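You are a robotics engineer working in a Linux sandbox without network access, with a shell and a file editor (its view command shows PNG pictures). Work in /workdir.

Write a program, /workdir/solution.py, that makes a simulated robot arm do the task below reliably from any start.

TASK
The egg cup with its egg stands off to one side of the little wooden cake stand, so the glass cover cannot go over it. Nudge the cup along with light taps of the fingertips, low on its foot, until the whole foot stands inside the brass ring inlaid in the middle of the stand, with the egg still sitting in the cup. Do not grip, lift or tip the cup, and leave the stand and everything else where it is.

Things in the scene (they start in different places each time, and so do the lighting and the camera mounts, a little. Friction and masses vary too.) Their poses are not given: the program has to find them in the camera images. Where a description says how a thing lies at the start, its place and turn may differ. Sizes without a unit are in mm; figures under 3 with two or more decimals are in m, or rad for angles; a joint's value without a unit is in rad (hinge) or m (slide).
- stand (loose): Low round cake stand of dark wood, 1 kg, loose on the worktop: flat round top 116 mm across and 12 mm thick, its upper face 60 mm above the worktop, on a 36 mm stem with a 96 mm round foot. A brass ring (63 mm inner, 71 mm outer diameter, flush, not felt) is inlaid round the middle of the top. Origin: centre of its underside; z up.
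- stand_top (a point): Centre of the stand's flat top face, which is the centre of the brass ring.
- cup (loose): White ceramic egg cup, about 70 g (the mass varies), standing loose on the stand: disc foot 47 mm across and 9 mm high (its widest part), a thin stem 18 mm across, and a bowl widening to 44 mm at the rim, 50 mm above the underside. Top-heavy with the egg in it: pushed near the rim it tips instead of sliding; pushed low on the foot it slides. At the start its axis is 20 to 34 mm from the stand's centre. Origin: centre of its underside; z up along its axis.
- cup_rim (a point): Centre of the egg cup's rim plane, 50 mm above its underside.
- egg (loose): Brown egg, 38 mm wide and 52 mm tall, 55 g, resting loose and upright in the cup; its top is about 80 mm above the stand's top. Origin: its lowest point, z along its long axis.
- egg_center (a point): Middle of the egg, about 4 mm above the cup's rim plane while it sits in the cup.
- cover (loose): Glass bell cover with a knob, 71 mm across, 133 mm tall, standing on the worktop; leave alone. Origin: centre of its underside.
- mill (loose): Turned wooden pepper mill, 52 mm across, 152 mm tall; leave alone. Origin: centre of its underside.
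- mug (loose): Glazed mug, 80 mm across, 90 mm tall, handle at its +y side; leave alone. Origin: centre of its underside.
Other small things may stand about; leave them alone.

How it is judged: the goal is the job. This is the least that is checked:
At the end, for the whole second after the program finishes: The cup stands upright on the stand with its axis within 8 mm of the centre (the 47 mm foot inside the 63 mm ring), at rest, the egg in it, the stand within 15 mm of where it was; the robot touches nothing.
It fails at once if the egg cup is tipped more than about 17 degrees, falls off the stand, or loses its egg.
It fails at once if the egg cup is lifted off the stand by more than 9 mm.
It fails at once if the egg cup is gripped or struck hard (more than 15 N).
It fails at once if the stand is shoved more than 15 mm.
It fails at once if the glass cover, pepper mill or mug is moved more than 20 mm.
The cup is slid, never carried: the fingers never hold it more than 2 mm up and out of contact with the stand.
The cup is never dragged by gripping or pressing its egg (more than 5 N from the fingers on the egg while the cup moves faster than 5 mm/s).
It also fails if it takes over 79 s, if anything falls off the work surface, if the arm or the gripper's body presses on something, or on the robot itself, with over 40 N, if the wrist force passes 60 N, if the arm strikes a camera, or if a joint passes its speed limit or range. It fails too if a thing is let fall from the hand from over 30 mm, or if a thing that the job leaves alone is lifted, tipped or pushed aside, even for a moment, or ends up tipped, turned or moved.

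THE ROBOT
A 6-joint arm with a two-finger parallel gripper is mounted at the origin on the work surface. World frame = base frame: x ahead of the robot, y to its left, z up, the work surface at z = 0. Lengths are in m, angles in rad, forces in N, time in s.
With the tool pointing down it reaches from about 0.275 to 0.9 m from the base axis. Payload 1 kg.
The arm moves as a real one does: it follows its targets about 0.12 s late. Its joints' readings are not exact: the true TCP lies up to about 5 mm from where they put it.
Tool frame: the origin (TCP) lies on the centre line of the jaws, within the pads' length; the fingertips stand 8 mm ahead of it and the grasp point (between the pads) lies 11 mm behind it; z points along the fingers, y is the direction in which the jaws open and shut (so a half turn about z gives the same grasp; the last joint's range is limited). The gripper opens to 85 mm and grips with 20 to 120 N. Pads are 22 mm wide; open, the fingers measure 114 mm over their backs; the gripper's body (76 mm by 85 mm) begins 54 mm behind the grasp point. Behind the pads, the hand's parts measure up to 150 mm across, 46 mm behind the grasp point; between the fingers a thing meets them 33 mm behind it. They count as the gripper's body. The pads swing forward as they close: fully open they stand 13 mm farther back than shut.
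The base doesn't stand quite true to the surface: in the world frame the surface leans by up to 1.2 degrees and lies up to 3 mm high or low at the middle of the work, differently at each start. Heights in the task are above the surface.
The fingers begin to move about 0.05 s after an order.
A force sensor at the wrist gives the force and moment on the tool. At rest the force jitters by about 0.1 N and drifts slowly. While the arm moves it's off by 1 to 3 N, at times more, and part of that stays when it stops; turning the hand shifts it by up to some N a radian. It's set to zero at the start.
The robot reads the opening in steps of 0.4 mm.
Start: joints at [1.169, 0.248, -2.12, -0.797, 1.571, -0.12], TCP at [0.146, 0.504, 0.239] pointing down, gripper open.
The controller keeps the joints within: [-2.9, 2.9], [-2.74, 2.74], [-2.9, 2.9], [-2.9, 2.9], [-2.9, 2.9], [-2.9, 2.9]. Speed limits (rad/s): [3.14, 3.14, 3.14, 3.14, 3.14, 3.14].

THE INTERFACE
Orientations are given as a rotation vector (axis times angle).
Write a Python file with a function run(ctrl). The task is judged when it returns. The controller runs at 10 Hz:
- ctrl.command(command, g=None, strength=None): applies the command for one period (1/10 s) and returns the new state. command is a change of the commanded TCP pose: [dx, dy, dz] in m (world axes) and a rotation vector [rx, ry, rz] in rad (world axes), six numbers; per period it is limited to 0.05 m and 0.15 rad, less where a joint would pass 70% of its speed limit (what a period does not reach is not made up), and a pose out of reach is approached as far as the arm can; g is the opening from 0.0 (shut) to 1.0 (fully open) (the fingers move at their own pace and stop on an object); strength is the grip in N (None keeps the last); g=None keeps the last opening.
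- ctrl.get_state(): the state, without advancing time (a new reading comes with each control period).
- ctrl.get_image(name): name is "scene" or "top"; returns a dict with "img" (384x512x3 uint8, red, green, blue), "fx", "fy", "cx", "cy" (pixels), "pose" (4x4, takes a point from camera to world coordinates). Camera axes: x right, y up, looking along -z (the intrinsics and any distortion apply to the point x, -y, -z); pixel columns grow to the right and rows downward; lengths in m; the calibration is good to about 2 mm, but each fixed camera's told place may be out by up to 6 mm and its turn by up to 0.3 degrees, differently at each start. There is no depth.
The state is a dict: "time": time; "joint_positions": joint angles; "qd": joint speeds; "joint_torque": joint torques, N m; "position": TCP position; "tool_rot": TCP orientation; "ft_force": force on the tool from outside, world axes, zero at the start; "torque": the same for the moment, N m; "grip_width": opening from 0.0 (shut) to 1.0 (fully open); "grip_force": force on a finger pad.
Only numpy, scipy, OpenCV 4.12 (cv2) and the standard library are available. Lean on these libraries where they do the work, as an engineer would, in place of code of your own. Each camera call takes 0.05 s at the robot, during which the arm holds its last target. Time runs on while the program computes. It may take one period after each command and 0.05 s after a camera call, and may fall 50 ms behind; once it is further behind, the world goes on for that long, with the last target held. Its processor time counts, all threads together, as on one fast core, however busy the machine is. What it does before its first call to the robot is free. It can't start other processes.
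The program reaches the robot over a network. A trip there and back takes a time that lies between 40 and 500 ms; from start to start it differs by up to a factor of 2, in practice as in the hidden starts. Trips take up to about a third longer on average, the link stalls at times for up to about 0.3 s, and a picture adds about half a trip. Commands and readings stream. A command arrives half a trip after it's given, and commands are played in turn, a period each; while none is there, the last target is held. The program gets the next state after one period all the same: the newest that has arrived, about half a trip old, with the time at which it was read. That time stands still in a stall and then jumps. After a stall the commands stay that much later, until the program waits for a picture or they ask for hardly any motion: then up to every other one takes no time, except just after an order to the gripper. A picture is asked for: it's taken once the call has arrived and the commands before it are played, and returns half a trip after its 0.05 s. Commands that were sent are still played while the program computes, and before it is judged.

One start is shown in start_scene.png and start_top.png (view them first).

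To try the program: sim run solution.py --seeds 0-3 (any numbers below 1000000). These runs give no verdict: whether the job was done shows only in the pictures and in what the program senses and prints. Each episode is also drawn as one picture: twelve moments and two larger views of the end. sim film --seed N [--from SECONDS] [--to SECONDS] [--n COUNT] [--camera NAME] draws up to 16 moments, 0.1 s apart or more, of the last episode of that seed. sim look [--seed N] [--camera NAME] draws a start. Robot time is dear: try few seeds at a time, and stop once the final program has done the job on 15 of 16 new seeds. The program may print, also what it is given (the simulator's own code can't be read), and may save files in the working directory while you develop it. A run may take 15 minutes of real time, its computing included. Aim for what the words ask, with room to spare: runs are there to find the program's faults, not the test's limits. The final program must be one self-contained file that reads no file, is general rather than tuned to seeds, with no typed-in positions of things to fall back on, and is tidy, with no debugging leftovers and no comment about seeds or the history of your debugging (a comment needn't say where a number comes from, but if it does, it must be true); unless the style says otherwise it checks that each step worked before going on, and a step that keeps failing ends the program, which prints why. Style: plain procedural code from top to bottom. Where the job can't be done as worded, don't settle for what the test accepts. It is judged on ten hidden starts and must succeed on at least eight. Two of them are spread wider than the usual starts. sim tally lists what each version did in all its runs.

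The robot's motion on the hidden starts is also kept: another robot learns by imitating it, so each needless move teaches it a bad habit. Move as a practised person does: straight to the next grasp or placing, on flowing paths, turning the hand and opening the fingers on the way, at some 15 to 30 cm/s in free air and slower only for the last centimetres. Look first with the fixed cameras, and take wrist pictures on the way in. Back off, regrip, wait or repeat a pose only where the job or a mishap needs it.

View /workdir/start_scene.png

View /workdir/start_top.png

```bash
cd /workdir; ls -la; sim --help; sim run --help; sim look --help; sim film --help; nproc; python3 -c "import cv2,scipy,numpy;print(cv2.__version__,scipy.__version__,numpy.__version__)"; python3 -c "import matplotlib"
```

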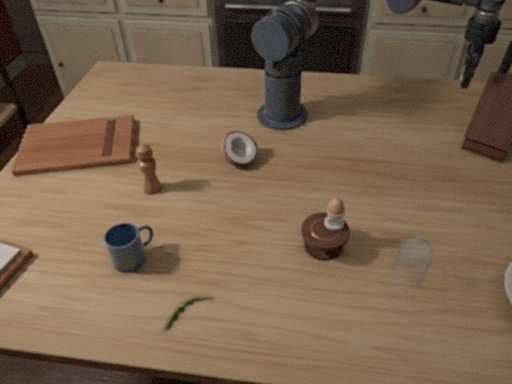

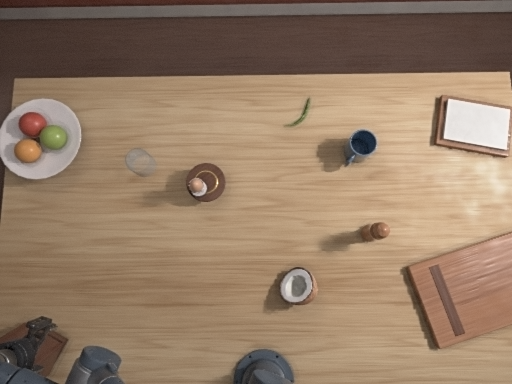

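```text
total 512
drwxr-xr-x  3 agent agent   4096 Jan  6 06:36 .
drwxr-xr-x 23 root  root    4096 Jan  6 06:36 ..
drwxr-xr-x  2 agent agent   4096 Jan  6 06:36 pics
-rw-r--r--  1 agent agent 273609 Jan  1  1970 start_scene.png
-rw-r--r--  1 agent agent 237453 Jan  1  1970 start_top.png
usage: sim [-h] {run,look,film,tally} ...

positional arguments:
  {run,look,film,tally}

options:
  -h, --help            show this help message and exit
usage: sim run [-h] [--seeds SEEDS] [--film] program

positional arguments:
  program

options:
  -h, --help     show this help message and exit
  --seeds SEEDS
  --film
usage: sim look [-h] [--seed SEED] [--camera CAMERA]

options:
  -h, --help       show this help message and exit
  --seed SEED
  --camera CAMERA
usage: sim film [-h] [--seed SEED] [--from START] [--to STOP] [--n N]
                [--camera CAMERA]

options:
  -h, --help       show this help message and exit
  --seed SEED
  --from START
  --to STOP
  --n N
  --camera CAMERA
4
4.12.0 1.16.1 2.3.5
Traceback (most recent call last):
  File "<string>", line 1, in <module>
    import matplotlib
ModuleNotFoundError: No module named 'matplotlib'
```

```bash
cd /workdir; mkdir -p data; cat > grab.py <<'E'
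import numpy as np, pickle, time, os
def run(ctrl):
    s=ctrl.get_state(); print(s)
    out={'s':s,'scene':[],'top':[]}
    for k in range(3):
      for n in ('scene','top'):
        im=ctrl.get_image(n); out[n].append(im)
        print(n,ctrl.get_state()['time'])
        if k==0: print({k:v for k,v in im.items() if k!='img'})
    import hashlib
    name='/workdir/data/g_%s.pkl'%hashlib.md5(out['top'][0]['pose'].tobytes()).hexdigest()[:6]
    pickle.dump(out,open(name,'wb')); print(name)
E
time sim run grab.py --seeds 0-1; ls data pics; sim look --seed 2; sim tally
```

```text
seed 0: ran (4.24 s)
  peaks (forces smoothed over 0.04 s; joint_speed as a share of its limit): {'wrist_N': 0.61, 'joint_speed': 0.01}
  printed:
    {'time': 0.0, 'joint_positions': array([ 1.16890755,  0.2534026 , -2.12670502, -0.7909173 ,  1.57083729,
           -0.12017215]), 'qd': array([-0.00153529,  0.01438929, -0.02188655,  0.01812536, -0.00248123,
           -0.00015   ]), 'joint_torque': array([-1.76122603e-02, -2.13969726e+01,  1.19351108e+01, -3.42752851e+00,
           -1.56302061e-04,  1.19147158e-02]), 'position': array([0.14411905, 0.49993991, 0.23240261]), 'tool_rot': array([ 2.50390235,  1.88199312, -0.02497013]), 'ft_force': array([0., 0., 0.]), 'torque': array([-5.06505935e-05, -7.12670032e-04,  4.31101514e-04]), 'grip_force': 0.0, 'grip_width': 1.0014871194379389}
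    scene 0.3583
    {'fx': 454.59867027589166, 'fy': 454.59867027589166, 'cx': 259.6558015096155, 'cy': 196.3707194861927, 'pose': array([[-0.16118612, -0.69686334,  0.69885658,  1.29891759],
           [ 0.98676319, -0.12657793,  0.10137274,  0.11882309],
           [ 0.01781687,  0.70594583,  0.7080417 ,  0.8743986 ],
           [ 0.        ,  0.        ,  0.        ,  1.        ]])}
    top 0.8333
    {'fx': 408.47867508315005, 'fy': 408.47867508315005, 'cx': 254.4504854396057, 'cy': 185.50515383827812, 'pose': array([[-0.00729339,  0.98195479, -0.18897513,  0.32236502],
           [-0.99992955, -0.00893154, -0.00781844, -0.01889622],
           [-0.0093652 ,  0.1889048 ,  0.98195075,  1.21675827],
           [ 0.        ,  0.        ,  0.        ,  1.        ]])}
    scene 1.325
    top 1.8
    scene 2.3083
    top 2.8
    /workdir/data/g_47beab.pkl
seed 1: ran (4.06 s)
  peaks (forces smoothed over 0.04 s; joint_speed as a share of its limit): {'wrist_N': 0.05, 'joint_speed': 0.0}
  printed:
    {'time': 0.0, 'joint_positions': array([ 1.16904707,  0.24764685, -2.12679246, -0.79080234,  1.57090058,
           -0.12008359]), 'qd': array([-9.35744426e-04,  7.16534693e-04, -1.39377911e-03,  9.27648163e-04,
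           -5.73423076e-05,  1.15892028e-03]), 'joint_torque': array([-3.30352734e-01, -2.75512276e+01,  1.19387171e+01, -3.46185937e+00,
            1.41263082e-02,  2.78803099e-02]), 'position': array([0.14415002, 0.5002325 , 0.23531902]), 'tool_rot': array([ 2.50616041,  1.88378969, -0.01750542]), 'ft_force': array([0., 0., 0.]), 'torque': array([0.00826025, 0.00550652, 0.00311255]), 'grip_force': 0.0, 'grip_width': 1.0014871194379389}
    scene 0.325
    {'fx': 454.59867027589166, 'fy': 454.59867027589166, 'cx': 259.6558015096155, 'cy': 196.3707194861927, 'pose': array([[-0.12384597, -0.67560895,  0.72678382,  1.31550139],
           [ 0.99227703, -0.08945711,  0.08592856,  0.10578622],
           [ 0.00696188,  0.7318128 ,  0.68147015,  0.82069416],
           [ 0.        ,  0.        ,  0.        ,  1.        ]])}
    top 0.7917
    {'fx': 408.47867508315005, 'fy': 408.47867508315005, 'cx': 254.4504854396057, 'cy': 185.50515383827812, 'pose': array([[-0.04247091,  0.98271985, -0.1801608 ,  0.32405474],
           [-0.99907866, -0.0428873 ,  0.00158511,  0.00626003],
           [-0.00616889,  0.18006213,  0.98363589,  1.23934943],
           [ 0.        ,  0.        ,  0.        ,  1.        ]])}
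    scene 1.225
    top 1.7083
    scene 2.1667
    top 2.6167
    /workdir/data/g_d95317.pkl
2 run
data:
g_47beab.pkl
g_d95317.pkl

pics:
picture: /workdir/pics/look_1.png
version 1, grab.py: 2 runs, on seeds 0-1; peak wrist force 1 N, highest fall 0 mm, largest shift of a thing to be left alone 0 mm
The program as it stands hasn't run.

real	0m25.154s
user	0m0.047s
sys	0m0.017s
```

View /workdir/pics/look_1.png

```bash
cd /workdir; cat > v.py <<'E'
import pickle,glob,cv2,numpy as np
rows=[]
for f in sorted(glob.glob('data/g_*.pkl')):
    d=pickle.load(open(f,'rb'))
    rows.append(np.hstack([d[n][0]['img'] for n in('scene','top')]))
    print(np.std(d['scene'][0]['img'].astype(float)-d['scene'][1]['img']),np.std(d['top'][0]['img'].astype(float)-d['top'][1]['img']))
cv2.imwrite('v.png',np.vstack(rows)[...,::-1])
E
python3 v.py; ls pics; file pics/*
```

View /workdir/v.png

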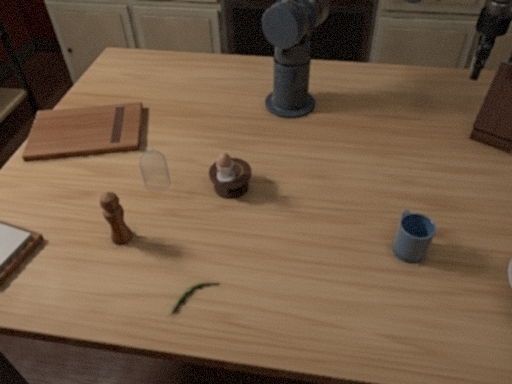

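```text
4.421503750804386 2.139994389908677
5.003131988535775 2.5268436251366344
look_1.png
bash: file: command not found
```

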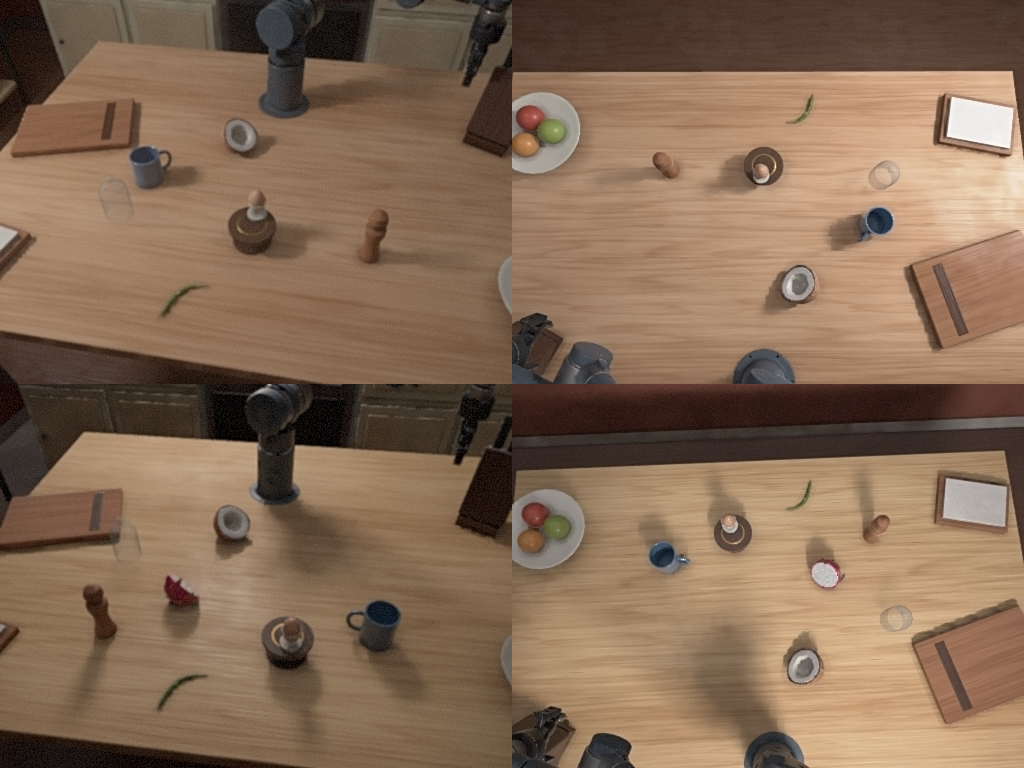

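```bash
cd /workdir; cat > v.py <<'E'
import pickle,glob,cv2,numpy as np
rows=[]
P={'47beab':[(252,220),(251,168)],'d95317':[(288,256),(221,148)]}
for k,pp in P.items():
    d=pickle.load(open('data/g_%s.pkl'%k,'rb'))
    r=[]
    for n,(u,v) in zip(('scene','top'),pp):
        r.append(cv2.resize(d[n][0]['img'][v-40:v+40,u-40:u+40],None,fx=8,fy=8,interpolation=cv2.INTER_NEAREST))
    rows.append(np.hstack(r))
cv2.imwrite('v.png',np.vstack(rows)[...,::-1])
E
python3 v.py
```

View /workdir/v.png

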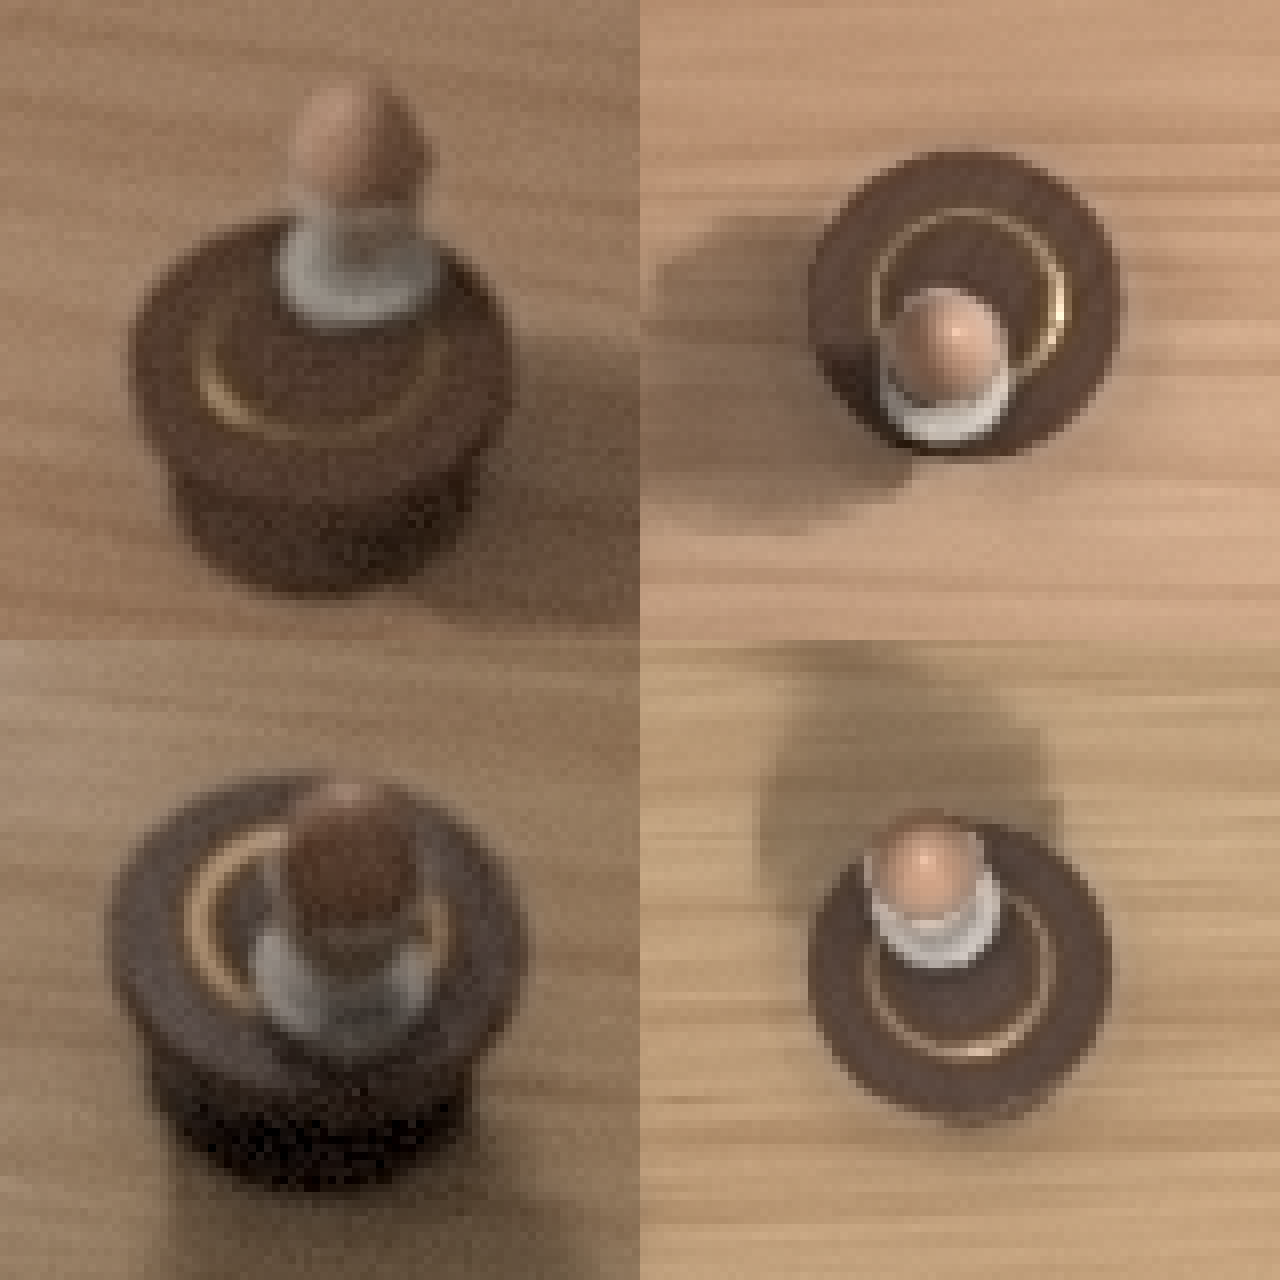

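```bash
cd /workdir; mkdir -p looks; time for s in $(seq 2 21); do for c in top scene; do p=$(sim look --seed $s --camera $c | sed 's/picture: //'); cp $p looks/${c}_$s.png; done; done; python3 -c "
import cv2,numpy as np
ims=[cv2.imread('looks/top_%d.png'%s)[30:350] for s in range(2,22)]
print(ims[0].shape)
cv2.imwrite('v.png',np.vstack([np.hstack(ims[i:i+4]) for i in range(0,20,4)]))"; sim tally
```

View /workdir/v.png

```text
(320, 512, 3)
version 1, grab.py: 2 runs, on seeds 0-1; peak wrist force 1 N, highest fall 0 mm, largest shift of a thing to be left alone 0 mm
The program as it stands hasn't run.

real	3m5.663s
user	0m2.172s
sys	0m2.176s
```

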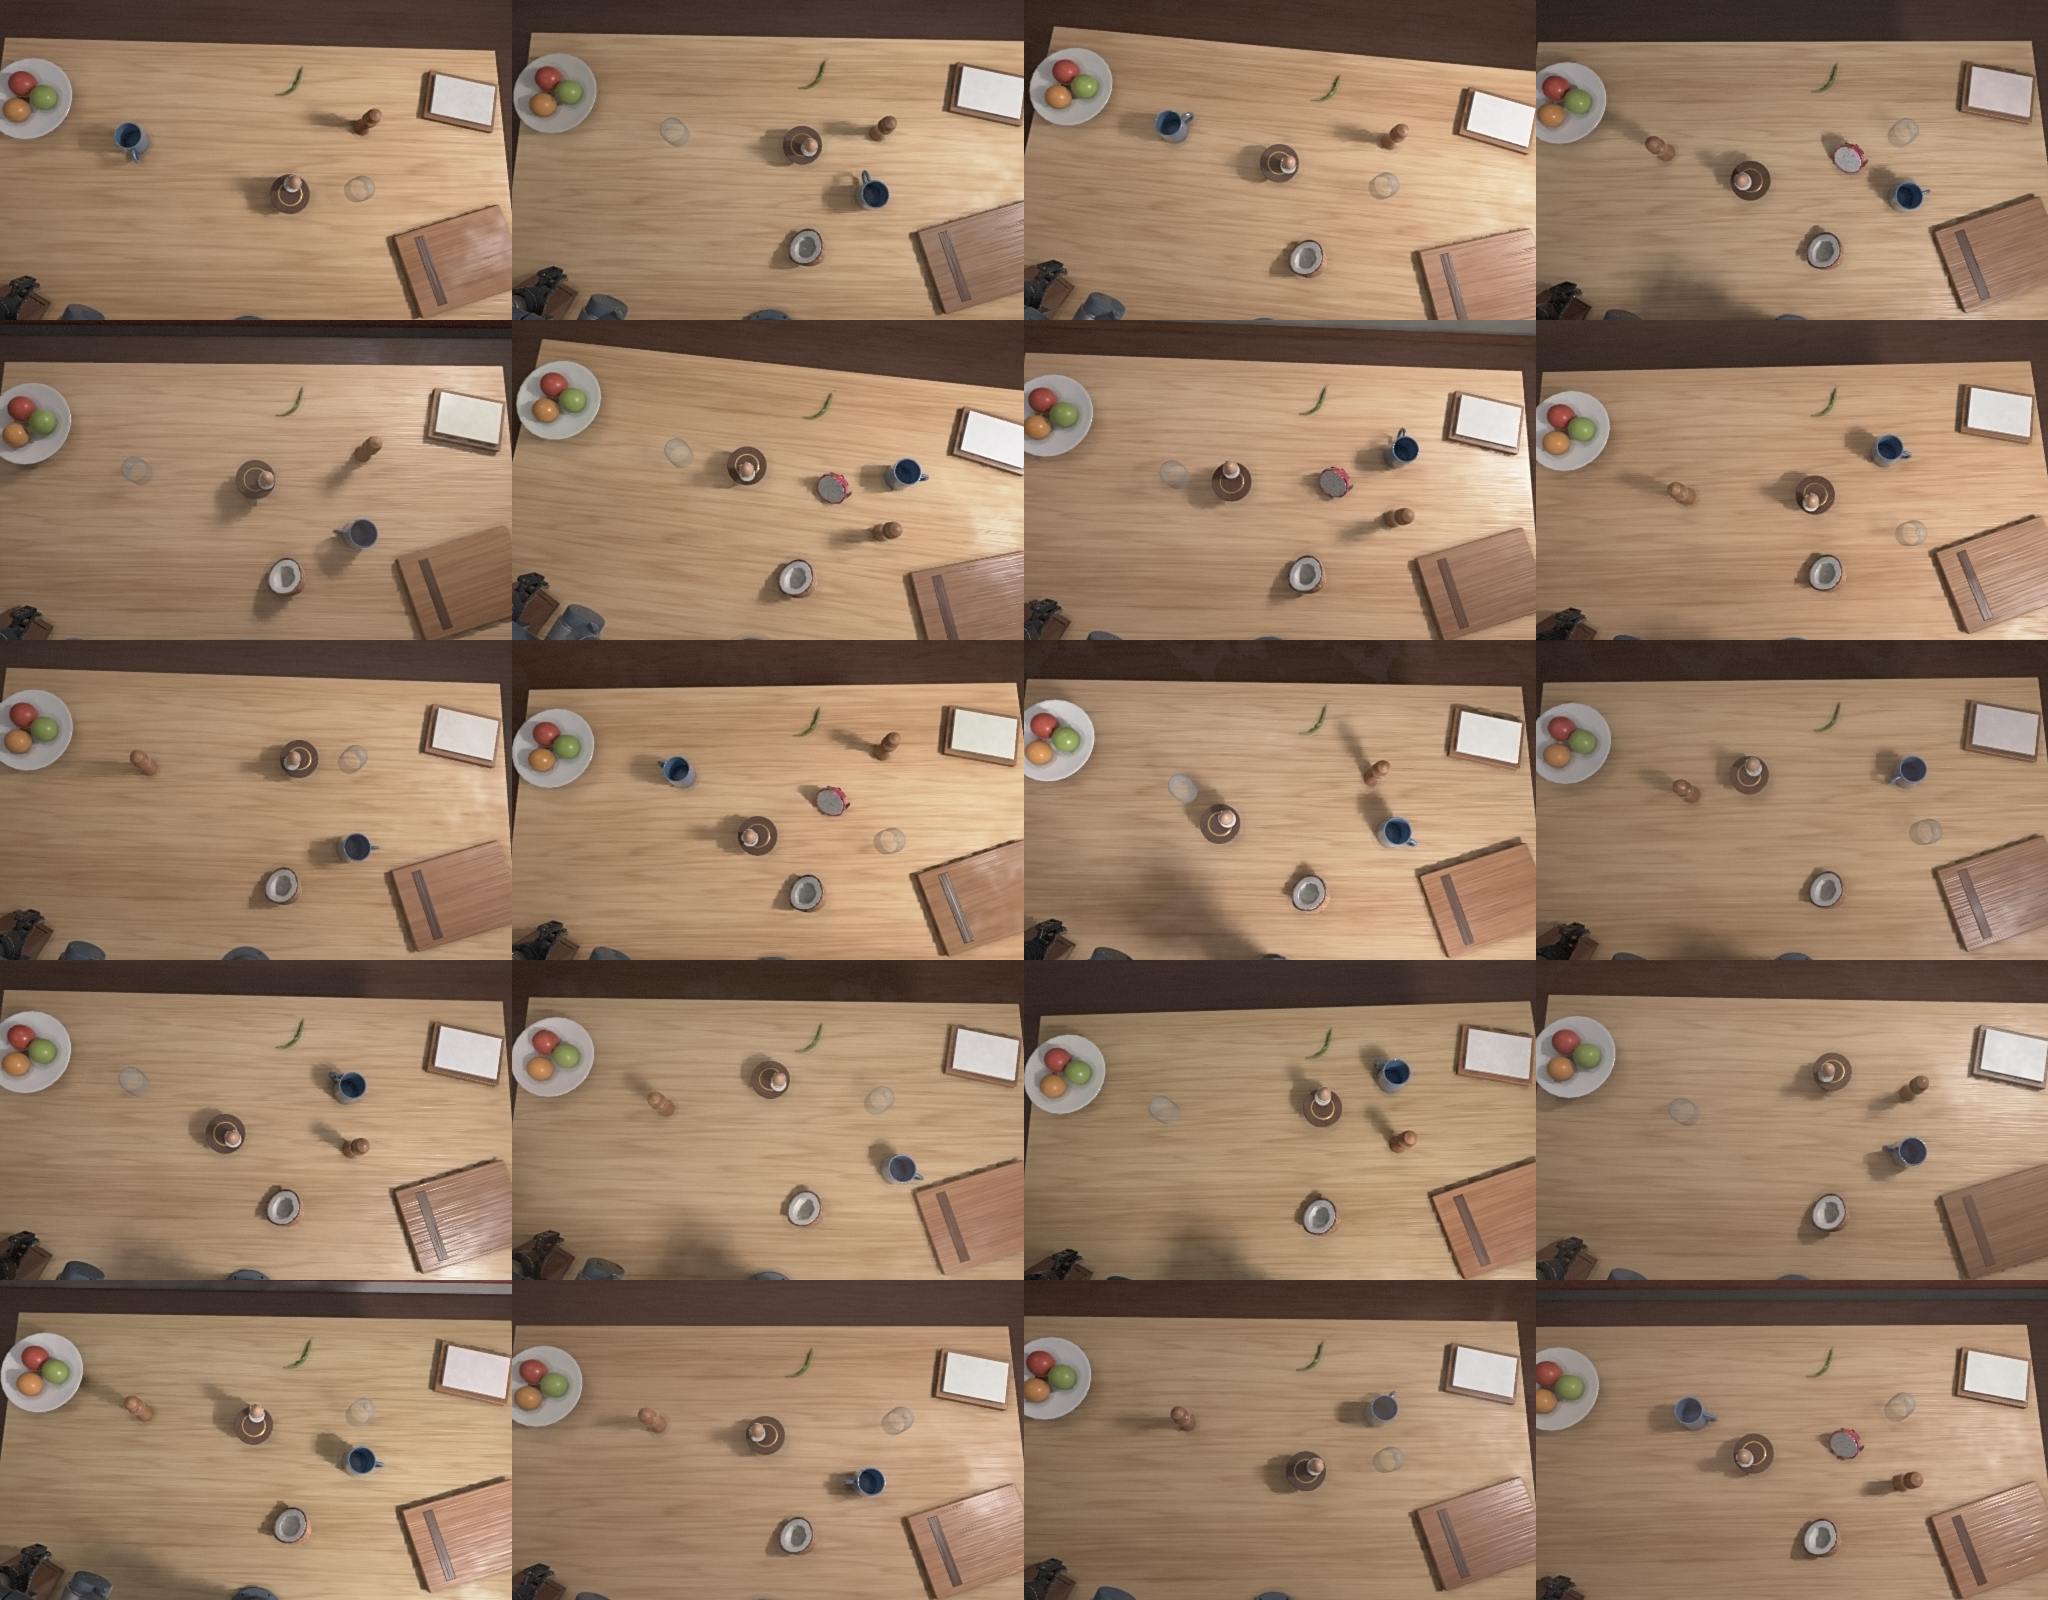

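```bash
cd /workdir; cat > per.py <<'E'
import cv2
import numpy as np
from scipy import ndimage, optimize
from scipy.spatial.transform import Rotation

STAND_R, STAND_H = 0.058, 0.060
FOOT_R, FOOT_H = 0.0235, 0.009
UP = np.array([0.0, 0.0, 1.0])

def project(cam, points):
    p = (np.asarray(points) - cam["pose"][:3, 3]) @ cam["pose"][:3, :3]
    return np.stack([cam["cx"] - cam["fx"] * p[..., 0] / p[..., 2],
                     cam["cy"] + cam["fy"] * p[..., 1] / p[..., 2]], -1)

def on_plane(cam, pixel, z):
    ray = cam["pose"][:3, :3] @ [(pixel[0] - cam["cx"]) / cam["fx"], (cam["cy"] - pixel[1]) / cam["fy"], -1.0]
    eye = cam["pose"][:3, 3]
    return eye + ray * (z - eye[2]) / ray[2]

def sample(img, px):
    px = px.astype(np.float32)
    return cv2.remap(img, px[..., 0], px[..., 1], cv2.INTER_LINEAR, borderMode=cv2.BORDER_REPLICATE)

def circle(r, z, n=48):
    a = np.arange(n) * 2 * np.pi / n
    return np.stack([r * np.cos(a), r * np.sin(a), np.full(n, z)], -1)

def spot_stand(cam):
    step = 0.003
    xs, ys = np.arange(0.2, 0.95, step), np.arange(-0.55, 0.55, step)
    grid = np.stack(np.meshgrid(xs, ys, [STAND_H], indexing="ij"), -1)[:, :, 0]
    red = np.log(sample(cam["img"][..., 0].astype(np.float32), project(cam, grid)) + 10)
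    red = cv2.GaussianBlur(red, (0, 0), 0.7)
    score = np.zeros_like(red)
    for d in circle(1 / step, 0, 32):
        out, a, b = (np.roll(red, tuple(np.round(-r * d[:2]).astype(int)), (0, 1)) for r in (0.066, 0.052, 0.043))
        score += np.clip(out - np.maximum(a, b), -0.1, 0.4) / 32
    i = np.unravel_index(score.argmax(), score.shape)
    s=score[i]; score[max(0,i[0]-15):i[0]+15,max(0,i[1]-15):i[1]+15]=0
    return grid[i], s, score.max()
E
cat > t1.py <<'E'
from per import *
import pickle,time
d=pickle.load(open('data/g_47beab.pkl','rb'))
c=dict(d['top'][0]); ims=[]
for s in range(2,22):
    c['img']=cv2.imread('looks/top_%d.png'%s)[...,::-1].copy()
    t=time.time();p,a,b=spot_stand(c);print(s,p.round(3),a,b,time.time()-t)
    u,v=project(c,p).astype(int)
    ims.append(cv2.resize(c['img'][v-32:v+32,u-32:u+32],None,fx=5,fy=5,interpolation=cv2.INTER_CUBIC))
cv2.imwrite('v.png',np.vstack([np.hstack(ims[i:i+5]) for i in range(0,20,5)])[...,::-1])
ims=[cv2.imread('looks/scene_%d.png'%s)[110:300,150:390] for s in range(2,22)]
cv2.imwrite('v2.png',cv2.resize(np.vstack([np.hstack(ims[i:i+5]) for i in range(0,20,5)]),None,fx=1.7,fy=1.7,interpolation=cv2.INTER_CUBIC))
E
python3 t1.py
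```

View /workdir/v.png

View /workdir/v2.png

```text
2 [ 0.434 -0.106  0.06 ] 0.30088454 0.21400005 0.2755136489868164
3 [ 0.575 -0.115  0.06 ] 0.35038793 0.23624423 0.2152109146118164
4 [ 0.524 -0.016  0.06 ] 0.2938102 0.22241277 0.02416539192199707
5 [0.473 0.11  0.06 ] 0.37067312 0.26782653 0.021404504776000977
6 [ 0.533 -0.013  0.06 ] 0.27740288 0.18785334 0.021275043487548828
7 [0.572 0.05  0.06 ] 0.3711313 0.22428112 0.042711734771728516
8 [0.533 0.128 0.06 ] 0.30549115 0.24268603 0.022951364517211914
9 [ 0.485 -0.076  0.06 ] 0.32597625 0.22835663 0.020499467849731445
10 [ 0.653 -0.136  0.06 ] 0.32778907 0.19846341 0.01779007911682129
11 [0.428 0.02  0.06 ] 0.34738246 0.26825994 0.037172794342041016
12 [0.467 0.155 0.06 ] 0.3054726 0.23235531 0.05102705955505371
13 [0.611 0.11  0.06 ] 0.2684243 0.21557176 0.022627830505371094
14 [0.491 0.074 0.06 ] 0.28148547 0.27564567 0.02667975425720215
15 [ 0.653 -0.025  0.06 ] 0.25893745 0.21458785 0.02226710319519043
16 [ 0.668 -0.337  0.06 ] 0.26071155 0.23591766 0.03278827667236328
17 [ 0.677 -0.13   0.06 ] 0.28528643 0.1990097 0.04395651817321777
18 [ 0.575 -0.004  0.06 ] 0.24821 0.24193811 0.02211737632751465
19 [ 0.548 -0.004  0.06 ] 0.30759045 0.20425719 0.02027416229248047
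20 [ 0.443 -0.085  0.06 ] 0.27661437 0.25068682 0.020638465881347656
21 [0.494 0.098 0.06 ] 0.2703205 0.17936331 0.027419567108154297
```

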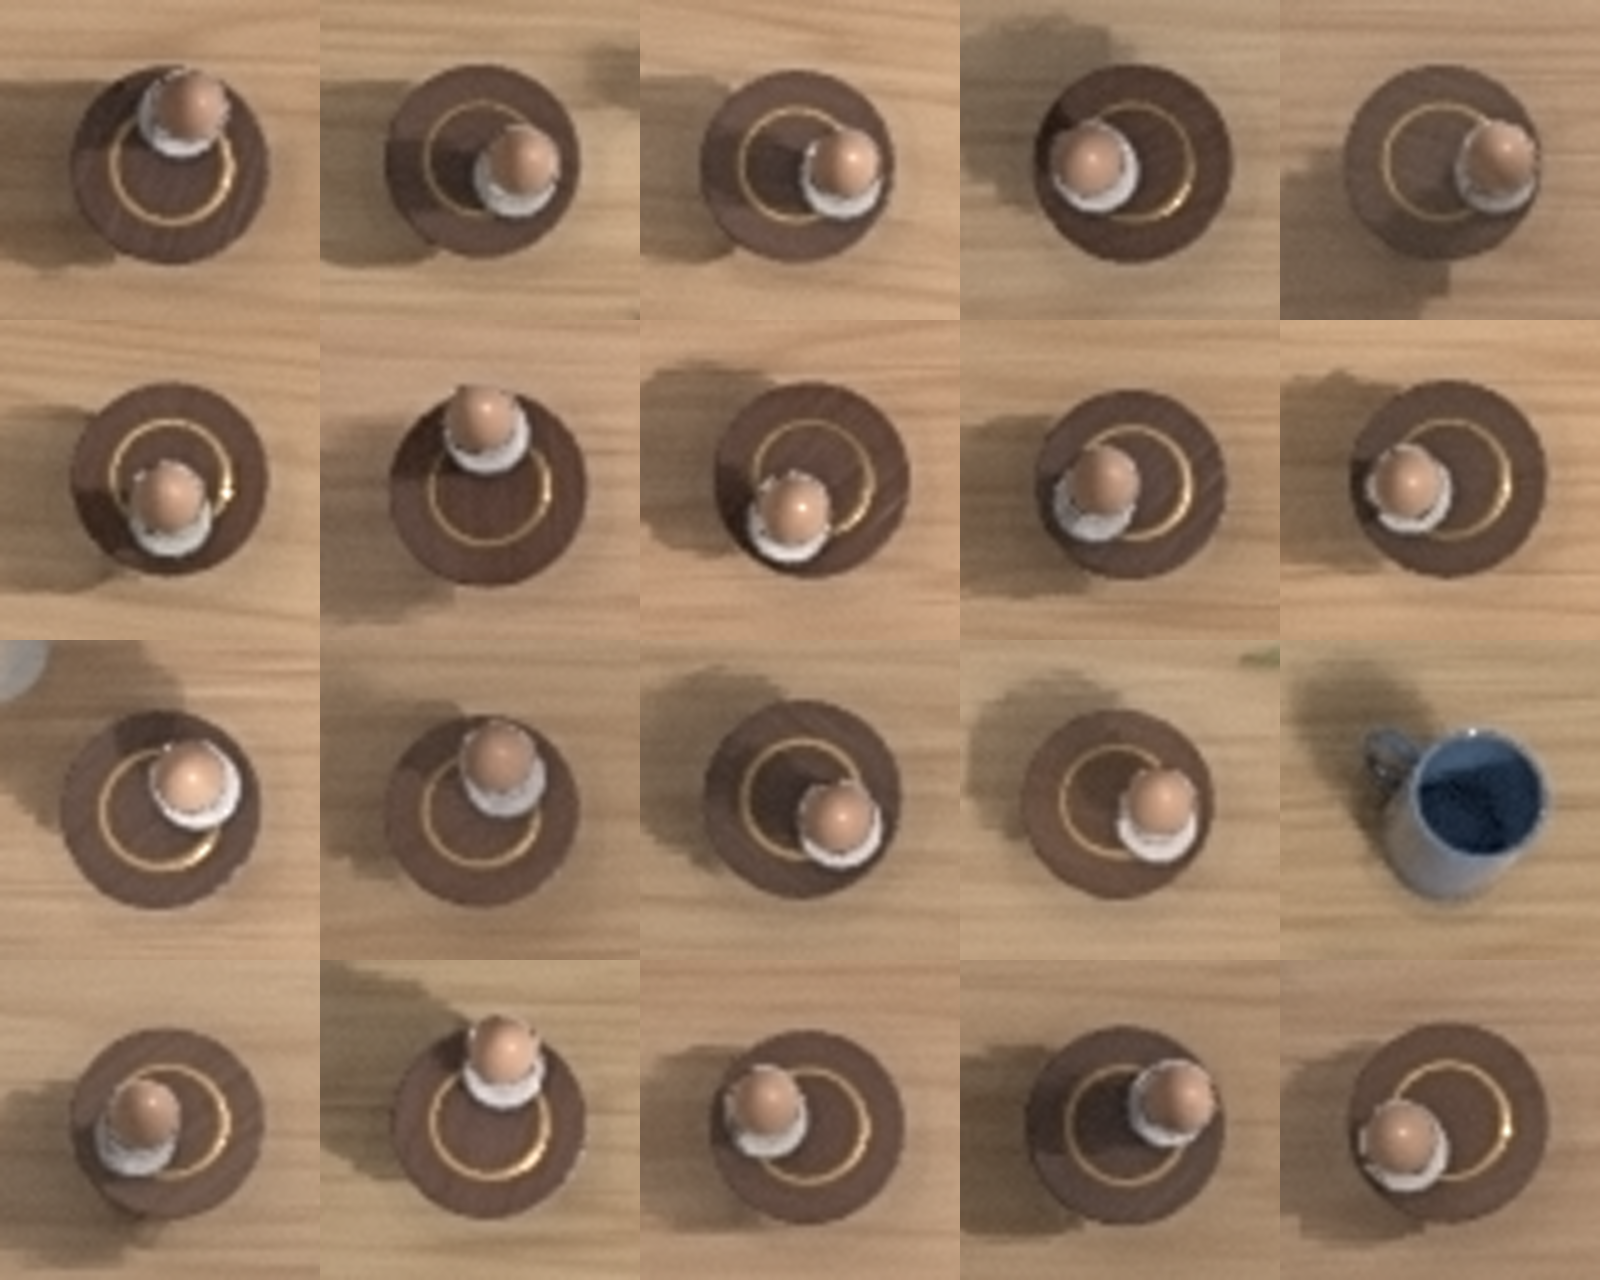

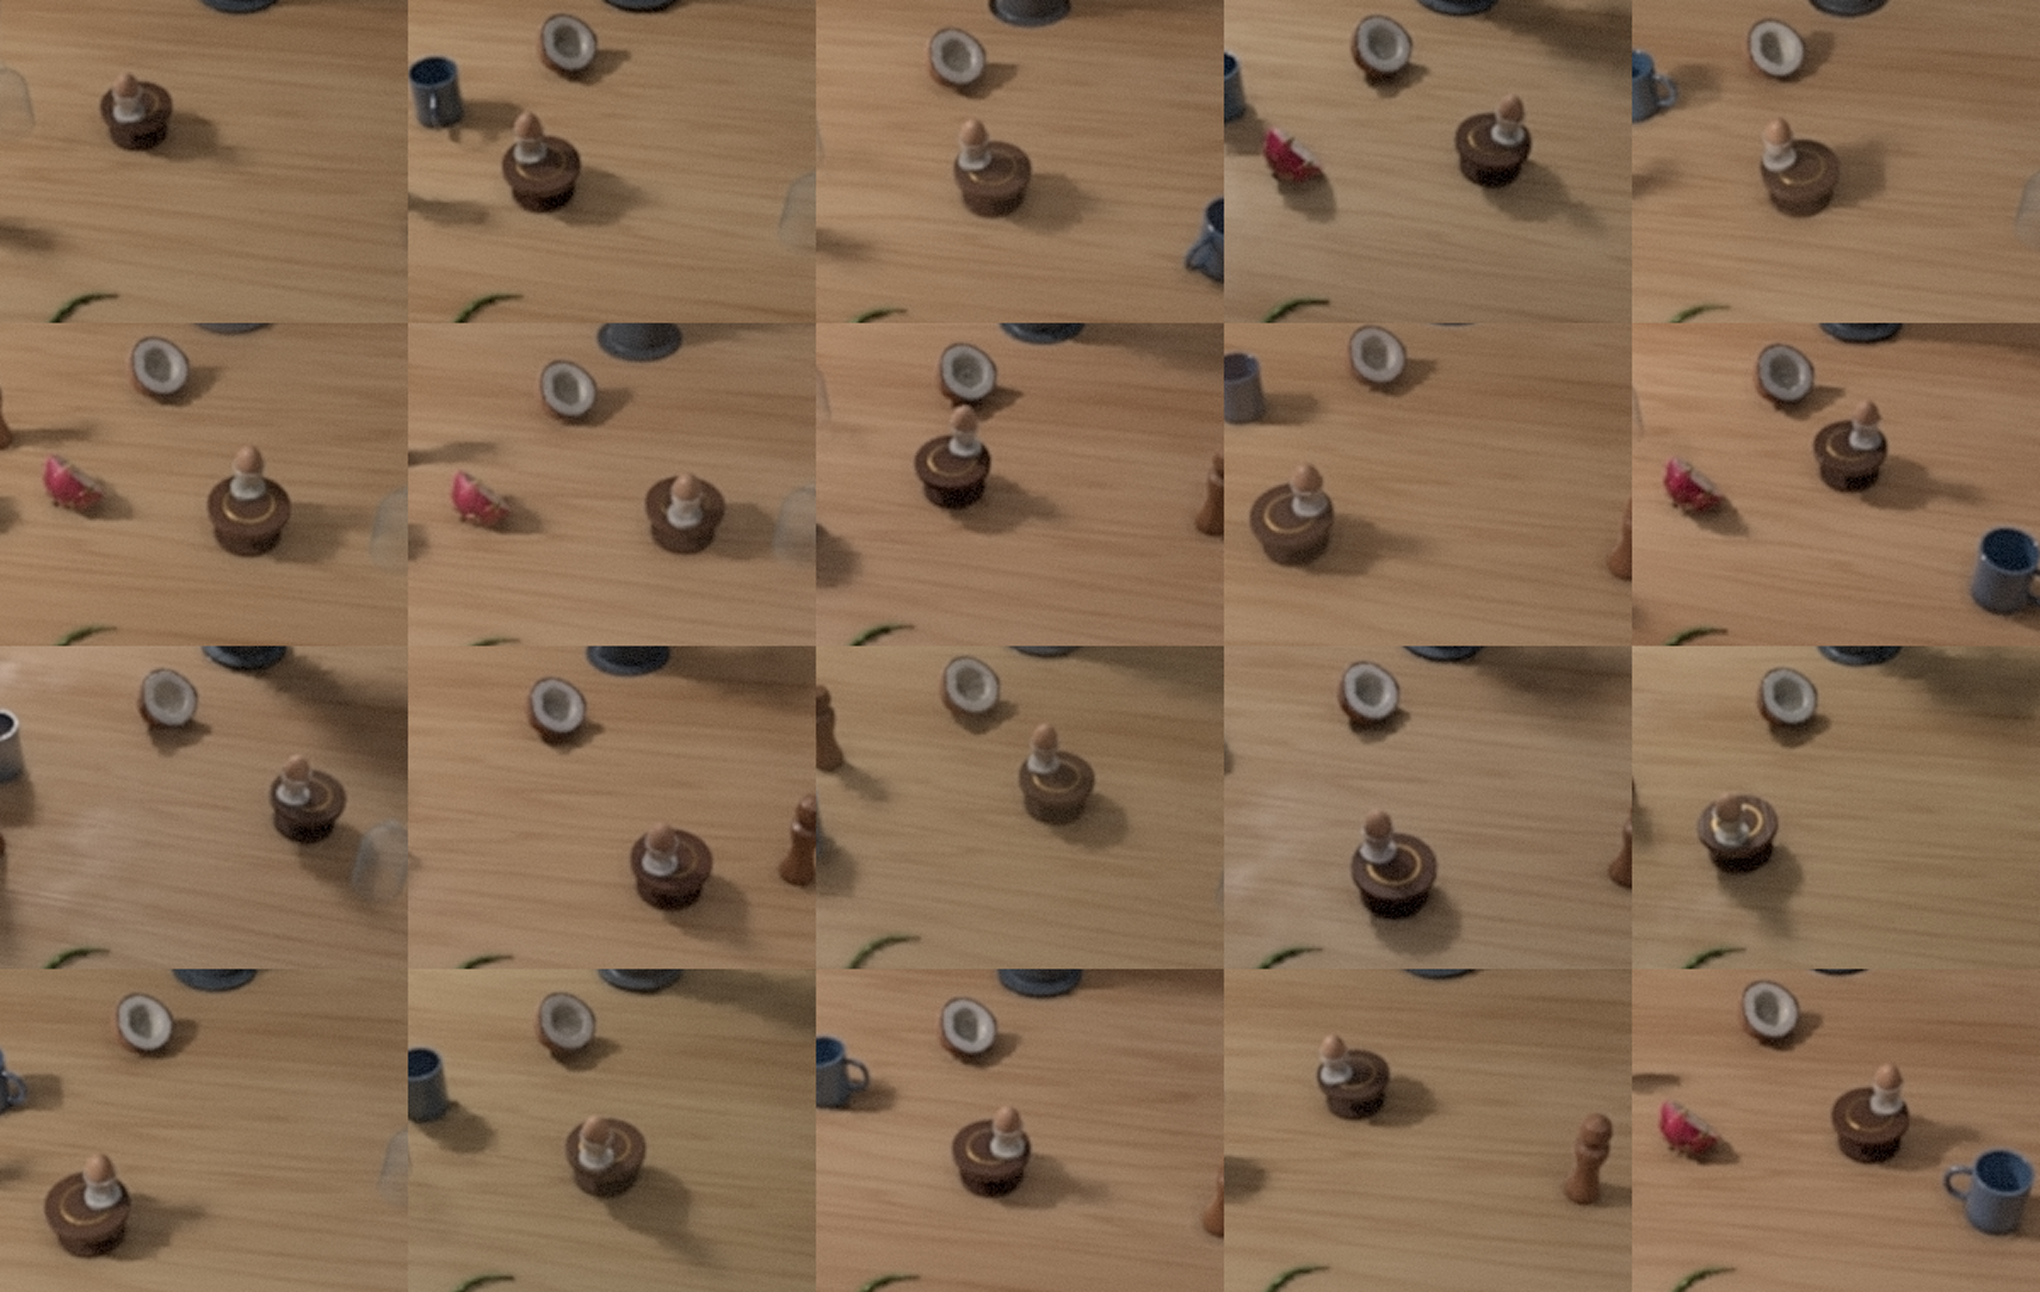

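```bash
cd /workdir; cat > probe.py <<'E'
import numpy as np, pickle, hashlib
from scipy.spatial.transform import Rotation as R
def run(ctrl):
    out={'pics':[],'log':[]}
    def snap(tag):
        a={n:ctrl.get_image(n) for n in('scene','top')}; a['s']=ctrl.get_state(); a['tag']=tag; a['cmd']=(P[0].copy(),P[1].as_rotvec()); out['pics'].append(a)
    s=ctrl.get_state()
    P=[s['position'].copy(),R.from_rotvec(s['tool_rot'])]
    def step(p,r,g=None):
        s=ctrl.command(np.r_[p-P[0],(r*P[1].inv()).as_rotvec()],g=g); P[0]=p;P[1]=r
        out['log'].append((p.copy(),r.as_rotvec(),s)); return s
    def go(p,r,g=None,v=0.2,w=0.9):
        p=np.array(p,float);p0,r0=P; dr=(r*r0.inv()).as_rotvec()
        n=int(max(np.linalg.norm(p-p0)/v,np.linalg.norm(dr)/w,0.3)*15)+1
        for i in range(1,n+1):
            t=i/n;t=t*t*(3-2*t); step(p0+t*(p-p0),R.from_rotvec(dr*t)*r0,g)
        for i in range(3): step(*P)
    down=lambda a:R.from_euler('z',a,degrees=True)*R.from_euler('x',np.pi)
    snap('start')
    g=26/85
    go([0.6,0.2,0.24],down(30),g); snap('mid')
    for a in (0,-30,-60,-90):
        go([0.75,0.05,0.25],down(a),g); snap('near%d'%a)
    c=np.array([0.607,-0.012])
    for a in(-45,0):
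        go([c[0]+0.03,c[1],0.17],down(a),g); snap('hover')
    go([c[0]+0.04,c[1],0.09],down(0),g); snap('low')
    f0=ctrl.get_state()['ft_force'][2]
    for i in range(80):
        s=step(P[0]-[0,0,0.0005],P[1])
        print(round(s['time'],2),round(P[0][2],4),s['position'].round(4),s['ft_force'].round(2))
        if s['ft_force'][2]-f0>3: break
    for i in range(6):
        s=step(*P);print(round(s['time'],2),round(P[0][2],4),s['position'].round(4),s['ft_force'].round(2))
    for i in range(12):
        s=step(P[0]+[0,0,0.0005],P[1]);print(round(s['time'],2),round(P[0][2],4),s['position'].round(4),s['ft_force'].round(2))
    snap('touch')
    pickle.dump(out,open('/workdir/data/probe0.pkl','wb'))
E
python3 -c "
from per import *
import pickle
d=pickle.load(open('data/g_47beab.pkl','rb'));print(spot_stand(d['top'][0]), on_plane(d['scene'][0],(252.3,224.3),0.06))"
```

```text
(array([ 0.599, -0.001,  0.06 ]), np.float32(0.31446052), np.float32(0.21609868)) [5.90981342e-01 1.21932526e-04 6.00000000e-02]
```

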